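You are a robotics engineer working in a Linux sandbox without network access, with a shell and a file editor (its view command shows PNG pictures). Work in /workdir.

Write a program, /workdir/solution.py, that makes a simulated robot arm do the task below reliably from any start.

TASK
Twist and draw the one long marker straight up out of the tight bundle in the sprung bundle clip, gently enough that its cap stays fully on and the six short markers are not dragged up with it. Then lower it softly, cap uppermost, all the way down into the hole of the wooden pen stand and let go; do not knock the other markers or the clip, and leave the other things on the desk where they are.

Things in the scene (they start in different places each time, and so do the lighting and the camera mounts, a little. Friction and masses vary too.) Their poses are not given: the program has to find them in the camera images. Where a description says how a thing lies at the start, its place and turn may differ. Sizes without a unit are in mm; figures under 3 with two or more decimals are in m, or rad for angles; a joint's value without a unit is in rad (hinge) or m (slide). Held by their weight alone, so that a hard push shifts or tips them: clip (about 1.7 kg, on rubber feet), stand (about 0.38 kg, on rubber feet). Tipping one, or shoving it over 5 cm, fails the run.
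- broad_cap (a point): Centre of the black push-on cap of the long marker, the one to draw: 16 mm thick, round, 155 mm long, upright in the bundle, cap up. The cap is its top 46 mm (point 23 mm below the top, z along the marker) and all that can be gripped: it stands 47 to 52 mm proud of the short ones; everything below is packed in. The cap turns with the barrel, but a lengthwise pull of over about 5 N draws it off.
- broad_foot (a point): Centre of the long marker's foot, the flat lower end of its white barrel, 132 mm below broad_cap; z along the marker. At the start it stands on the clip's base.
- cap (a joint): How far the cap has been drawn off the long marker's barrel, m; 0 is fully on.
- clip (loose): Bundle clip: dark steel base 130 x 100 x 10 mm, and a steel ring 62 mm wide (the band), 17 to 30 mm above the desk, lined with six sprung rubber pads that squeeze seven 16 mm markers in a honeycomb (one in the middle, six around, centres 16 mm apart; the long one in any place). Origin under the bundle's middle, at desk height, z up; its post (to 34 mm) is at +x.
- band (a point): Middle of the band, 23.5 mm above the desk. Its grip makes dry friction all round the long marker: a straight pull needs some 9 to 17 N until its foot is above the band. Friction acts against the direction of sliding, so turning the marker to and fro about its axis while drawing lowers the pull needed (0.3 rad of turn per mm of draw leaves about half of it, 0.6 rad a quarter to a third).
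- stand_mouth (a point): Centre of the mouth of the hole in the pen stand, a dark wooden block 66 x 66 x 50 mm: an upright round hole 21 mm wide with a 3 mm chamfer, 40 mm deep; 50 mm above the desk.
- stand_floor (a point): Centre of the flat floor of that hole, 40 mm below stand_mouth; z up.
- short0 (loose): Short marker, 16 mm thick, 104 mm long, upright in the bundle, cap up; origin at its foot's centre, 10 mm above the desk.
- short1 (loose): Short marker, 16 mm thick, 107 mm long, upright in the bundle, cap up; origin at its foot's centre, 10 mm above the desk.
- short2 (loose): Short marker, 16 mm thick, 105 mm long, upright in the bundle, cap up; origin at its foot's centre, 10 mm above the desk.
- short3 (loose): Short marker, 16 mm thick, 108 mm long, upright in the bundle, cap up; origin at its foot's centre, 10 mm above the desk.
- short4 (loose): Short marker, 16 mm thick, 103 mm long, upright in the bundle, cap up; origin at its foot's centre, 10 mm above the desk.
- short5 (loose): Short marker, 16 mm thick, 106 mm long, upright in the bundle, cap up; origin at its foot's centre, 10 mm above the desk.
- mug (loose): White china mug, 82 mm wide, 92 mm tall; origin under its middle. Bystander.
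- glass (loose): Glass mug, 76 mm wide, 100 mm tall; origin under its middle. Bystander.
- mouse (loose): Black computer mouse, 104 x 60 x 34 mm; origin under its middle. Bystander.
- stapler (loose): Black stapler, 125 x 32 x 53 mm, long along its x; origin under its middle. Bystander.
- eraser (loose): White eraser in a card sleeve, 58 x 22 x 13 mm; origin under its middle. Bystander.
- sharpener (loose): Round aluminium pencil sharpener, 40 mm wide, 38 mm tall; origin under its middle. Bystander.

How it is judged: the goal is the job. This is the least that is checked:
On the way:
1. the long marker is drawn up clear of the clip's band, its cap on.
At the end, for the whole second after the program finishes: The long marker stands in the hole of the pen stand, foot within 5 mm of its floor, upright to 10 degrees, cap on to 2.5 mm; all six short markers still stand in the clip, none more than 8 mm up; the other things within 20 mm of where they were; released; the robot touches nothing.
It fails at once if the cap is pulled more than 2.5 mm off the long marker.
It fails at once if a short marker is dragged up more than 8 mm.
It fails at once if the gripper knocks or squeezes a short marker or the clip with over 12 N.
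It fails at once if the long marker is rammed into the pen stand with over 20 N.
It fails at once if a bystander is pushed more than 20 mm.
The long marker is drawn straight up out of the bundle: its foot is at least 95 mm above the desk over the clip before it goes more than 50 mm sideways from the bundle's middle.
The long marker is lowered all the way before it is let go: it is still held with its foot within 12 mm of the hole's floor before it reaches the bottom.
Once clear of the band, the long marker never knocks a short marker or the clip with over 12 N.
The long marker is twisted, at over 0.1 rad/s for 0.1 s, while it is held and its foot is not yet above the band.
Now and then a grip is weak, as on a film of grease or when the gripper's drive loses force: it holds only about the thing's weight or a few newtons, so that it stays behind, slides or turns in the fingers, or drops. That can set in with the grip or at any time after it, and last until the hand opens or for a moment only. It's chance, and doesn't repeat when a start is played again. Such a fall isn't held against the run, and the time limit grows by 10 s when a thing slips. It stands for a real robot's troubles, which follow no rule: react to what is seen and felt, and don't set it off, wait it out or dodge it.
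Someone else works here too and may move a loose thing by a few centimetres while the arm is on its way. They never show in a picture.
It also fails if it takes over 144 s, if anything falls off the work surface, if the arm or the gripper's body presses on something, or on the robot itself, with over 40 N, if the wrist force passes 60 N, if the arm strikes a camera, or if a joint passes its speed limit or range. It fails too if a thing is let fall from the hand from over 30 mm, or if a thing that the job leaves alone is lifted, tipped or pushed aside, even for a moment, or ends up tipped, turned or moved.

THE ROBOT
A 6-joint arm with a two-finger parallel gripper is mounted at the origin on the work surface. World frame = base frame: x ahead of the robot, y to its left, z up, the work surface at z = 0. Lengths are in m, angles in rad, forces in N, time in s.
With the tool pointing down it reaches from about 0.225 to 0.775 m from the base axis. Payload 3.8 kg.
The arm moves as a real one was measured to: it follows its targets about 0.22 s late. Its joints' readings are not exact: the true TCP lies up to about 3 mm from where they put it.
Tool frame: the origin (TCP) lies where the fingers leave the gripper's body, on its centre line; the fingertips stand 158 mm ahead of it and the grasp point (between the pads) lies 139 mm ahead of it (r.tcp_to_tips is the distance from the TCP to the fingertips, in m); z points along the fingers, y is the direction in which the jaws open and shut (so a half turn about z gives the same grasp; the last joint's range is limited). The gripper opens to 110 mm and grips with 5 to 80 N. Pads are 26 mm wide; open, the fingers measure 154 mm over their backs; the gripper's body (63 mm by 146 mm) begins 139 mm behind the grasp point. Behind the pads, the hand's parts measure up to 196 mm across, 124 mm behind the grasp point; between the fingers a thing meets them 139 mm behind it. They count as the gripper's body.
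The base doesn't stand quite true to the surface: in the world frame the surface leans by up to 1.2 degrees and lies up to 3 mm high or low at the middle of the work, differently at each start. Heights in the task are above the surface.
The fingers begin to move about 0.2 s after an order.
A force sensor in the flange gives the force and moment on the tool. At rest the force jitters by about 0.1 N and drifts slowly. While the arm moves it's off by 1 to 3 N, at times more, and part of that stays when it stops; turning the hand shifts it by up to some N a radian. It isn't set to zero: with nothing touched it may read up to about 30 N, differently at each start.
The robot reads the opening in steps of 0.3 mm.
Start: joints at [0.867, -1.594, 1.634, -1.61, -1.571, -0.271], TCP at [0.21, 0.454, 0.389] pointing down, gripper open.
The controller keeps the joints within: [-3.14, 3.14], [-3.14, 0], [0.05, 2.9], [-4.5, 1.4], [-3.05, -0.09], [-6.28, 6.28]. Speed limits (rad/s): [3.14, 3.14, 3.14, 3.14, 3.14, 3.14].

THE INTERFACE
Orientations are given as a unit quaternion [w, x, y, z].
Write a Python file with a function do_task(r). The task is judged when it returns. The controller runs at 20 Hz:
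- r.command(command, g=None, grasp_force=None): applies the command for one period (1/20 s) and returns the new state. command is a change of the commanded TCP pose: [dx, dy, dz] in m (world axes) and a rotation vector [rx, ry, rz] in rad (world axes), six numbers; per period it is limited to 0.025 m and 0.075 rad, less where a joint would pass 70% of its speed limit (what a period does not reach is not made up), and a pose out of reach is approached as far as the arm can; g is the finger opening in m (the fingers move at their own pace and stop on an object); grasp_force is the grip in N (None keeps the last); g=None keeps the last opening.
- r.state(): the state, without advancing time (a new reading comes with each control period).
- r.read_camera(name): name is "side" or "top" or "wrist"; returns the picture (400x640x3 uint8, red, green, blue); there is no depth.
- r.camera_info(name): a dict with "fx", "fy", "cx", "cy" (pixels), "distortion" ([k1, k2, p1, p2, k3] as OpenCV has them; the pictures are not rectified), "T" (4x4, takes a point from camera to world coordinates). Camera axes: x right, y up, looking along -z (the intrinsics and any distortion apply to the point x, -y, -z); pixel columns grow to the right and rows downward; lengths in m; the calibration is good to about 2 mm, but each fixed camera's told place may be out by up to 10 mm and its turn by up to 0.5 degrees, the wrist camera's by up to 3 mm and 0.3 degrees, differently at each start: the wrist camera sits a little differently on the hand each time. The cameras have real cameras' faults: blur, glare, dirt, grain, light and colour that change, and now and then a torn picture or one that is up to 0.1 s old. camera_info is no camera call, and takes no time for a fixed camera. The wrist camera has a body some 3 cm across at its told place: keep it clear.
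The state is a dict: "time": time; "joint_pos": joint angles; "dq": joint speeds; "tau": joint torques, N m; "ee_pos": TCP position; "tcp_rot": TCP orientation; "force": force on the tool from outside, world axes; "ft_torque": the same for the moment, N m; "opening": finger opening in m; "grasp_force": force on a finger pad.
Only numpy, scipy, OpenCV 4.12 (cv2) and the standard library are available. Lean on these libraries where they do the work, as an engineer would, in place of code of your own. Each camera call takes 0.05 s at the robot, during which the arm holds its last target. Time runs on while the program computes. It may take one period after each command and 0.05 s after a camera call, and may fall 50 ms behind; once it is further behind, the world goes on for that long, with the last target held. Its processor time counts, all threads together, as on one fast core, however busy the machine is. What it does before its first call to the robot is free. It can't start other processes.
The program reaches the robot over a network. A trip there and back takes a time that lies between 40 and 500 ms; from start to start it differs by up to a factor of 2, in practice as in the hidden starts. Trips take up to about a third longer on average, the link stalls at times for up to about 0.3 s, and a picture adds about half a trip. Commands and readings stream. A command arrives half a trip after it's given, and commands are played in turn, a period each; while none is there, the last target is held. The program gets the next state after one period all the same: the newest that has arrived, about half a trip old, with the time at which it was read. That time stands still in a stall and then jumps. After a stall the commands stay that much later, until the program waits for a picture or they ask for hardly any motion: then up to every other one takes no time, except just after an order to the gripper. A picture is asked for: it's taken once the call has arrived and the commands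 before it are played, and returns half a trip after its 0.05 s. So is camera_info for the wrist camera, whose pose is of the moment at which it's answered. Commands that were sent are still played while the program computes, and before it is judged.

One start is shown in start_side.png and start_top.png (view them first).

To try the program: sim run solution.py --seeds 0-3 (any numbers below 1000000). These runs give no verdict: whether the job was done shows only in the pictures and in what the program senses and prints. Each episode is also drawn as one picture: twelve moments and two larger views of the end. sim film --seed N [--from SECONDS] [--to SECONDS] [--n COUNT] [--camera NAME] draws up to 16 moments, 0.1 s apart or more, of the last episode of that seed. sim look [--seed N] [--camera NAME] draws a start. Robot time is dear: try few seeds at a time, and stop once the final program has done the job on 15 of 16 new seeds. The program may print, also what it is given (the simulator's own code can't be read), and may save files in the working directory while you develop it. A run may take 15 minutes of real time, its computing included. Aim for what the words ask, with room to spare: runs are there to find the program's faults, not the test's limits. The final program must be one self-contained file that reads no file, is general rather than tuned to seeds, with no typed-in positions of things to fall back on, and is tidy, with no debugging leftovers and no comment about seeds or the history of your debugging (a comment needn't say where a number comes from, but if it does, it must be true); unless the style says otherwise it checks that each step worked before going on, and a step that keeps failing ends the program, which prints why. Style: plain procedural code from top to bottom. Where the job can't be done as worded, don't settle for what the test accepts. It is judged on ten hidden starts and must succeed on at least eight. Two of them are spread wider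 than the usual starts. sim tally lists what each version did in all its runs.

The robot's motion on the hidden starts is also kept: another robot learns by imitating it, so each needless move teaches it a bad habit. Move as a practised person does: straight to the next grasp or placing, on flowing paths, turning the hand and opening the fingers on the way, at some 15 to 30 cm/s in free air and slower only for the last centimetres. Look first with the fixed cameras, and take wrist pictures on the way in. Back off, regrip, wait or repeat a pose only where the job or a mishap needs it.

View /workdir/start_side.png

View /workdir/start_top.png

```bash
cd /workdir; ls -la; sim --help; sim run --help; sim look --help; sim film --help; nproc; python3 -c "import cv2,scipy;print(cv2.__version__,scipy.__version__)"
```

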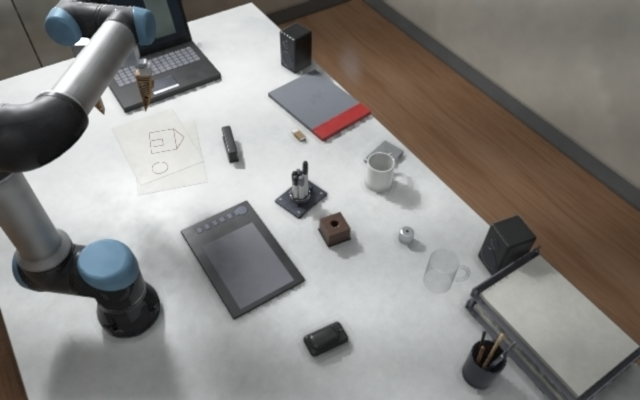

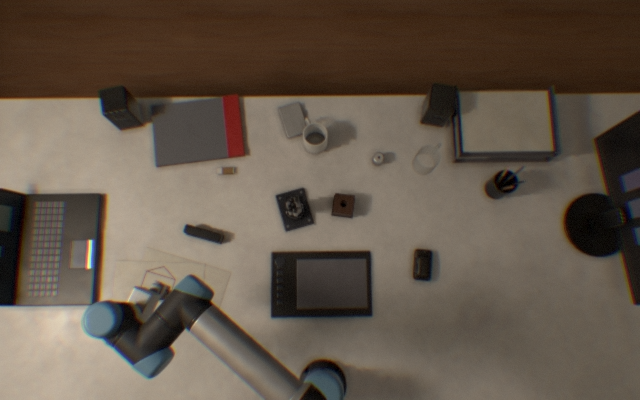

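```text
total 592
drwxr-xr-x  3 agent agent   4096 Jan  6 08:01 .
drwxr-xr-x 23 root  root    4096 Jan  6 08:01 ..
drwxr-xr-x  2 agent agent   4096 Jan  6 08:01 pics
-rw-r--r--  1 agent agent 273049 Jan  1  1970 start_side.png
-rw-r--r--  1 agent agent 318443 Jan  1  1970 start_top.png
usage: sim [-h] {run,look,film,tally} ...

positional arguments:
  {run,look,film,tally}

options:
  -h, --help            show this help message and exit
usage: sim run [-h] [--seeds SEEDS] [--film] program

positional arguments:
  program

options:
  -h, --help     show this help message and exit
  --seeds SEEDS
  --film
usage: sim look [-h] [--seed SEED] [--camera CAMERA]

options:
  -h, --help       show this help message and exit
  --seed SEED
  --camera CAMERA
usage: sim film [-h] [--seed SEED] [--from START] [--to STOP] [--n N]
                [--camera CAMERA]

options:
  -h, --help       show this help message and exit
  --seed SEED
  --from START
  --to STOP
  --n N
  --camera CAMERA
4
4.12.0 1.16.1
```

```bash
cd /workdir; for s in 0 1 2 3 4 5 6 7; do for c in side top; do sim look --seed $s --camera $c; done; done; sim look --seed 0 --camera wrist; ls pics
```

```text
picture: /workdir/pics/look_1.png
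picture: /workdir/pics/look_2.png
picture: /workdir/pics/look_3.png
picture: /workdir/pics/look_4.png
picture: /workdir/pics/look_5.png
picture: /workdir/pics/look_6.png
picture: /workdir/pics/look_7.png
picture: /workdir/pics/look_8.png
picture: /workdir/pics/look_9.png
picture: /workdir/pics/look_10.png
picture: /workdir/pics/look_11.png
picture: /workdir/pics/look_12.png
picture: /workdir/pics/look_13.png
picture: /workdir/pics/look_14.png
picture: /workdir/pics/look_15.png
picture: /workdir/pics/look_16.png
picture: /workdir/pics/look_17.png
look_1.png
look_10.png
look_11.png
look_12.png
look_13.png
look_14.png
look_15.png
look_16.png
look_17.png
look_2.png
look_3.png
look_4.png
look_5.png
look_6.png
look_7.png
look_8.png
look_9.png
```

```bash
cd /workdir; python3 -c "
import cv2,numpy as np
I=[cv2.imread(f'pics/look_{i}.png') for i in range(1,18)]
print([i.shape for i in I])
cv2.imwrite('m_side.png',np.vstack([np.hstack(I[k:k+4:2]) for k in range(0,16,4)]))
cv2.imwrite('m_top.png',np.vstack([np.hstack(I[k+1:k+4:2]) for k in range(0,16,4)]))
"
```

View /workdir/m_side.png

View /workdir/m_top.png

View /workdir/pics/look_17.png

```text
[(400, 640, 3), (400, 640, 3), (400, 640, 3), (400, 640, 3), (400, 640, 3), (400, 640, 3), (400, 640, 3), (400, 640, 3), (400, 640, 3), (400, 640, 3), (400, 640, 3), (400, 640, 3), (400, 640, 3), (400, 640, 3), (400, 640, 3), (400, 640, 3), (400, 640, 3)]
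```

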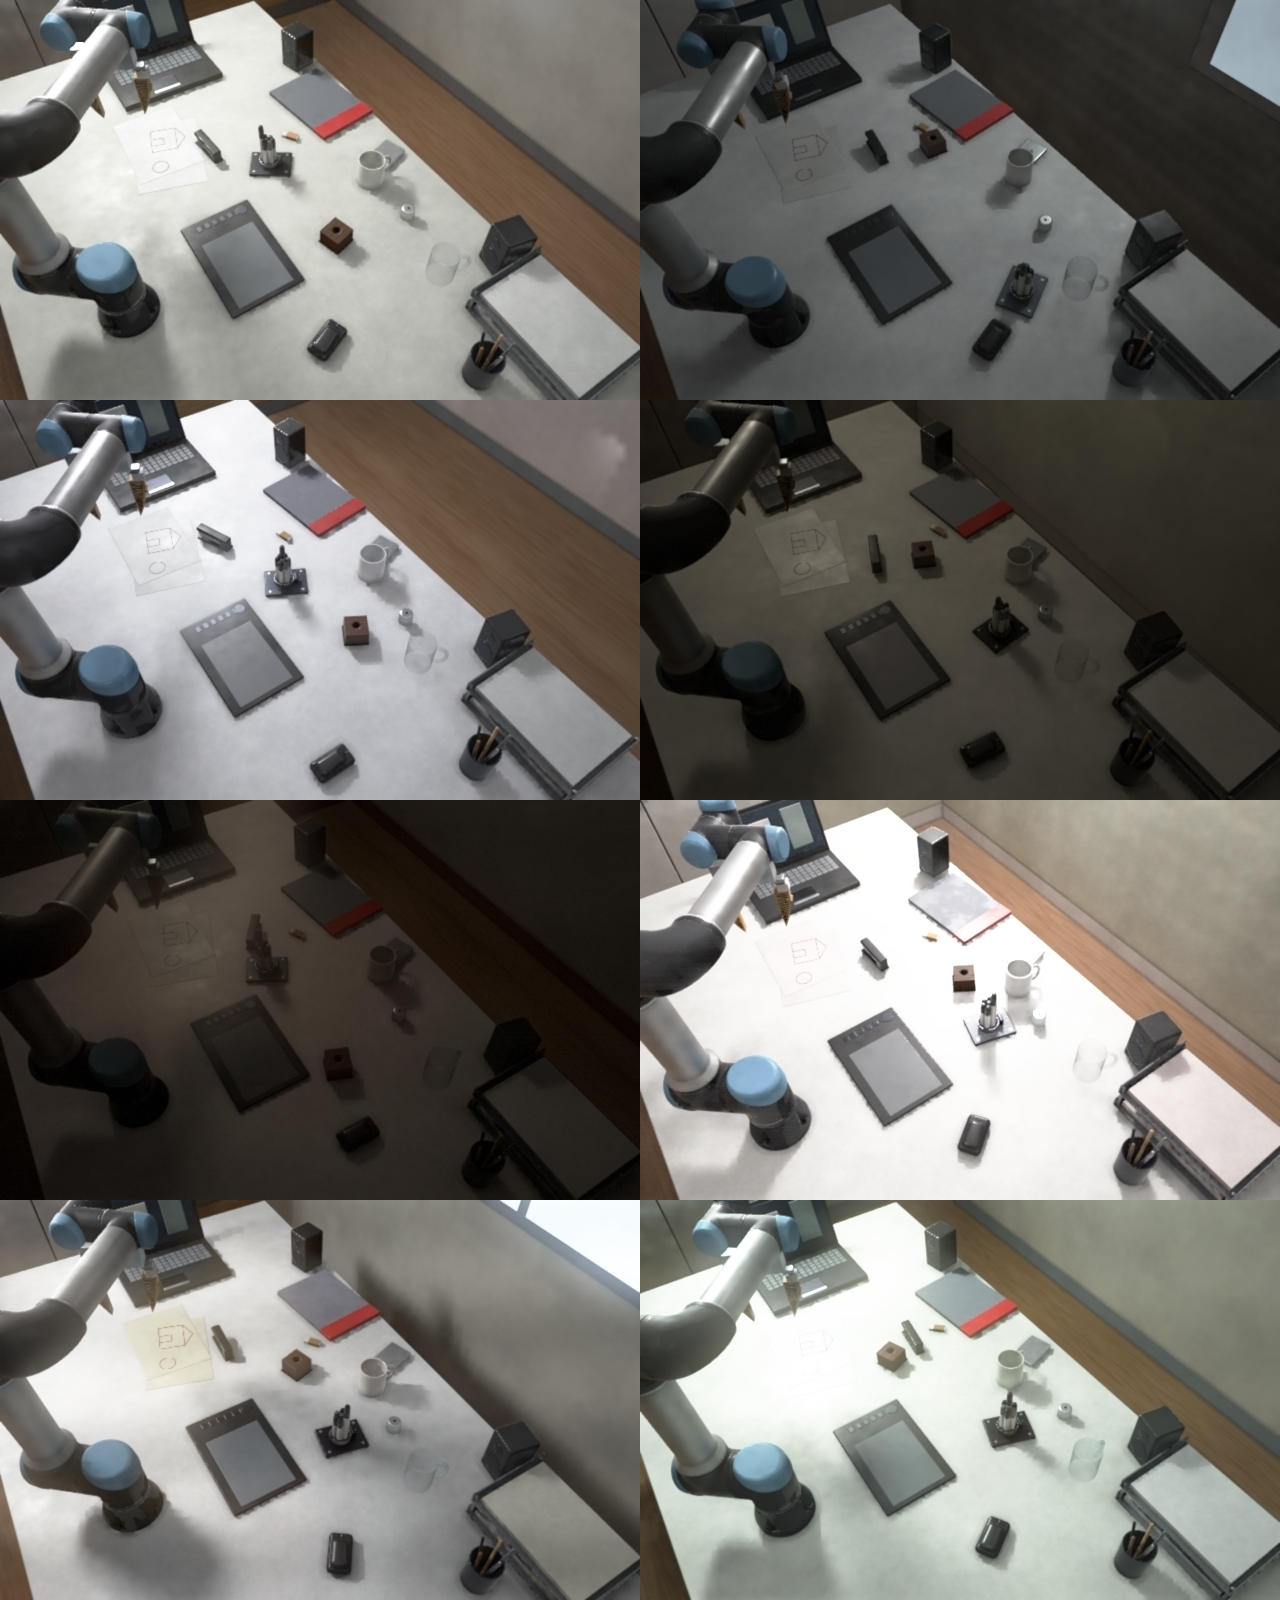

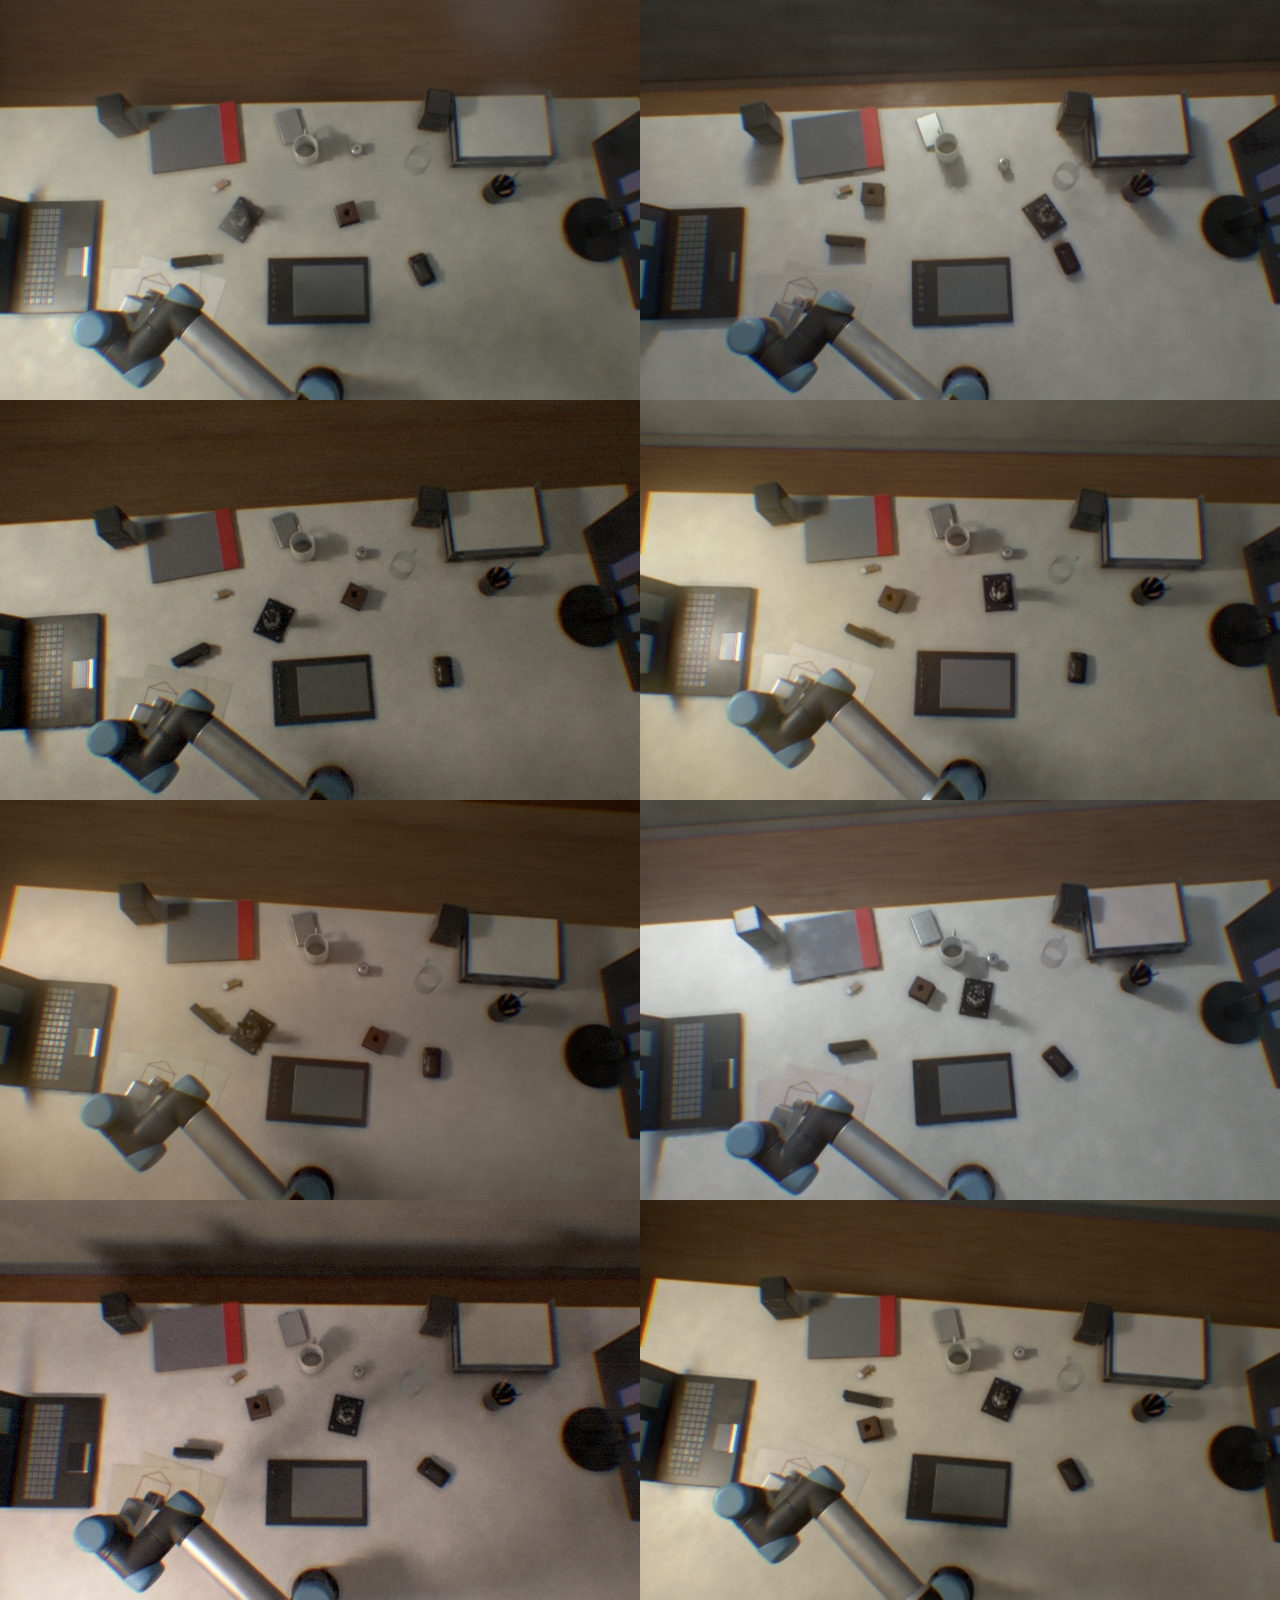

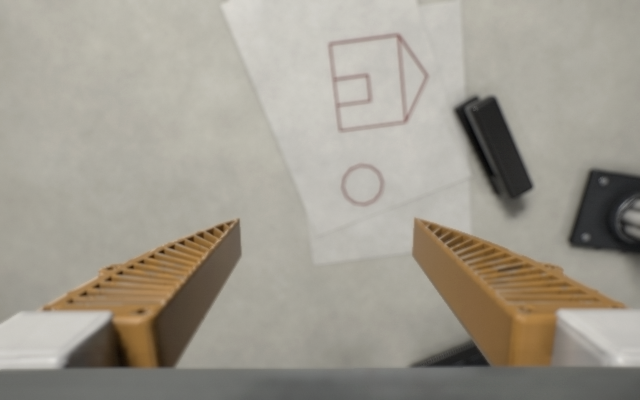

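```bash
cd /workdir; mkdir -p data; cat > probe0.py <<'E'
import numpy as np, pickle, time, os
def do_task(r):
    np.set_printoptions(precision=4,suppress=True)
    s=r.state(); print(s, r.tcp_to_tips)
    d={'state':s}
    for c in ('top','side','wrist'):
        d[c]=(r.read_camera(c), r.camera_info(c)); print(c,d[c][1],r.state()['time'])
    n=len(os.listdir('data'))
    pickle.dump(d,open(f'data/p0_{n}.pkl','wb'))
    print([a for a in dir(r) if not a.startswith('_')])
E
sim run probe0.py --seeds 0-1; ls data
```

```text
seed 0: ran (4.19 s)
  peaks (forces smoothed over 0.04 s; joint_speed as a share of its limit): {'wrist_N': 0.03, 'joint_speed': 0.0}
  printed:
    {'time': 0.0, 'joint_pos': array([ 0.8667, -1.5943,  1.6338, -1.6103, -1.5708, -0.2713]), 'dq': array([ 0.0008, -0.0006, -0.0014, -0.0011, -0.001 ,  0.0003]), 'tau': array([ -0.0098, -23.5604, -24.5391,  -2.8545,  -0.0362,   0.0192]), 'ee_pos': array([0.2097, 0.4539, 0.3889]), 'tcp_rot': array([-0.    , -0.5388,  0.8424, -0.    ]), 'force': array([  4.7667,   8.7443, -14.6201]), 'ft_torque': array([ 0.3893, -0.0535,  0.0954]), 'grasp_force': 0.0, 'opening': 0.110352} 0.1578
    top {'fx': 507.1111111111111, 'fy': 507.1111111111111, 'cx': 324.72222222222223, 'cy': 212.83333333333334, 'distortion': array([-0.0007,  0.    ,  0.    ,  0.    ,  0.    ]), 'T': array([[-0.0232,  0.9785, -0.2051,  0.2259],
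           [-0.9996, -0.0255, -0.0085, -0.0408],
           [-0.0136,  0.2048,  0.9787,  1.68  ],
           [ 0.    ,  0.    ,  0.    ,  1.    ]])} 0.5333
    side {'fx': 536.05, 'fy': 536.05, 'cx': 319.5, 'cy': 199.5, 'distortion': array([0., 0., 0., 0., 0.]), 'T': array([[ 0.841 ,  0.415 , -0.3471,  0.0426],
           [-0.541 ,  0.6387, -0.5472, -0.8244],
           [-0.0054,  0.648 ,  0.7616,  1.2198],
           [ 0.    ,  0.    ,  0.    ,  1.    ]])} 1.375
    wrist {'fx': 359.06666666666666, 'fy': 358.73333333333335, 'cx': 320.3333333333333, 'cy': 201.28333333333333, 'distortion': array([-0.0533,  0.0614, -0.0001,  0.0003, -0.0201]), 'T': array([[ 0.9076,  0.4111,  0.0854,  0.2355],
           [-0.4198,  0.8884,  0.1859,  0.5169],
           [ 0.0006, -0.2046,  0.9789,  0.4507],
           [ 0.    ,  0.    ,  0.    ,  1.    ]])} 2.65
    ['PlanningError', 'camera_info', 'command', 'read_camera', 'state', 'tcp_to_tips']
seed 1: ran (3.75 s)
  peaks (forces smoothed over 0.04 s; joint_speed as a share of its limit): {'wrist_N': 0.02, 'joint_speed': 0.0}
  printed:
    {'time': 0.0, 'joint_pos': array([ 0.8667, -1.5943,  1.6338, -1.6103, -1.5708, -0.2713]), 'dq': array([-0.0003,  0.0004, -0.0017,  0.    ,  0.0016,  0.0011]), 'tau': array([ -0.4348, -22.7712, -24.5825,  -2.8992,   0.0049,   0.0447]), 'ee_pos': array([0.2097, 0.4539, 0.3889]), 'tcp_rot': array([ 0.    , -0.5388,  0.8424, -0.    ]), 'force': array([ 1.1869, -8.6337, -3.778 ]), 'ft_torque': array([ 0.0071, -0.0446,  0.1113]), 'grasp_force': 0.0, 'opening': 0.110352} 0.1578
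    top {'fx': 507.1111111111111, 'fy': 507.1111111111111, 'cx': 324.72222222222223, 'cy': 212.83333333333334, 'distortion': array([-0.0007,  0.    ,  0.    ,  0.    ,  0.    ]), 'T': array([[-0.0346,  0.9802, -0.1949,  0.231 ],
           [-0.9993, -0.036 , -0.0035, -0.0082],
           [-0.0104,  0.1947,  0.9808,  1.7007],
           [ 0.    ,  0.    ,  0.    ,  1.    ]])} 0.4667
    side {'fx': 536.05, 'fy': 536.05, 'cx': 319.5, 'cy': 199.5, 'distortion': array([0., 0., 0., 0., 0.]), 'T': array([[ 0.824 ,  0.4581, -0.3335,  0.0625],
           [-0.5657,  0.6321, -0.5296, -0.7955],
           [-0.0318,  0.625 ,  0.7799,  1.2497],
           [ 0.    ,  0.    ,  0.    ,  1.    ]])} 1.1083
    wrist {'fx': 359.06666666666666, 'fy': 358.73333333333335, 'cx': 320.3333333333333, 'cy': 201.28333333333333, 'distortion': array([-0.0533,  0.0614, -0.0001,  0.0003, -0.0201]), 'T': array([[ 0.9076,  0.4111,  0.0854,  0.2355],
           [-0.4198,  0.8884,  0.1859,  0.5169],
           [ 0.0006, -0.2046,  0.9789,  0.4507],
           [ 0.    ,  0.    ,  0.    ,  1.    ]])} 2.25
    ['PlanningError', 'camera_info', 'command', 'read_camera', 'state', 'tcp_to_tips']
2 run
p0_0.pkl
p0_1.pkl
```

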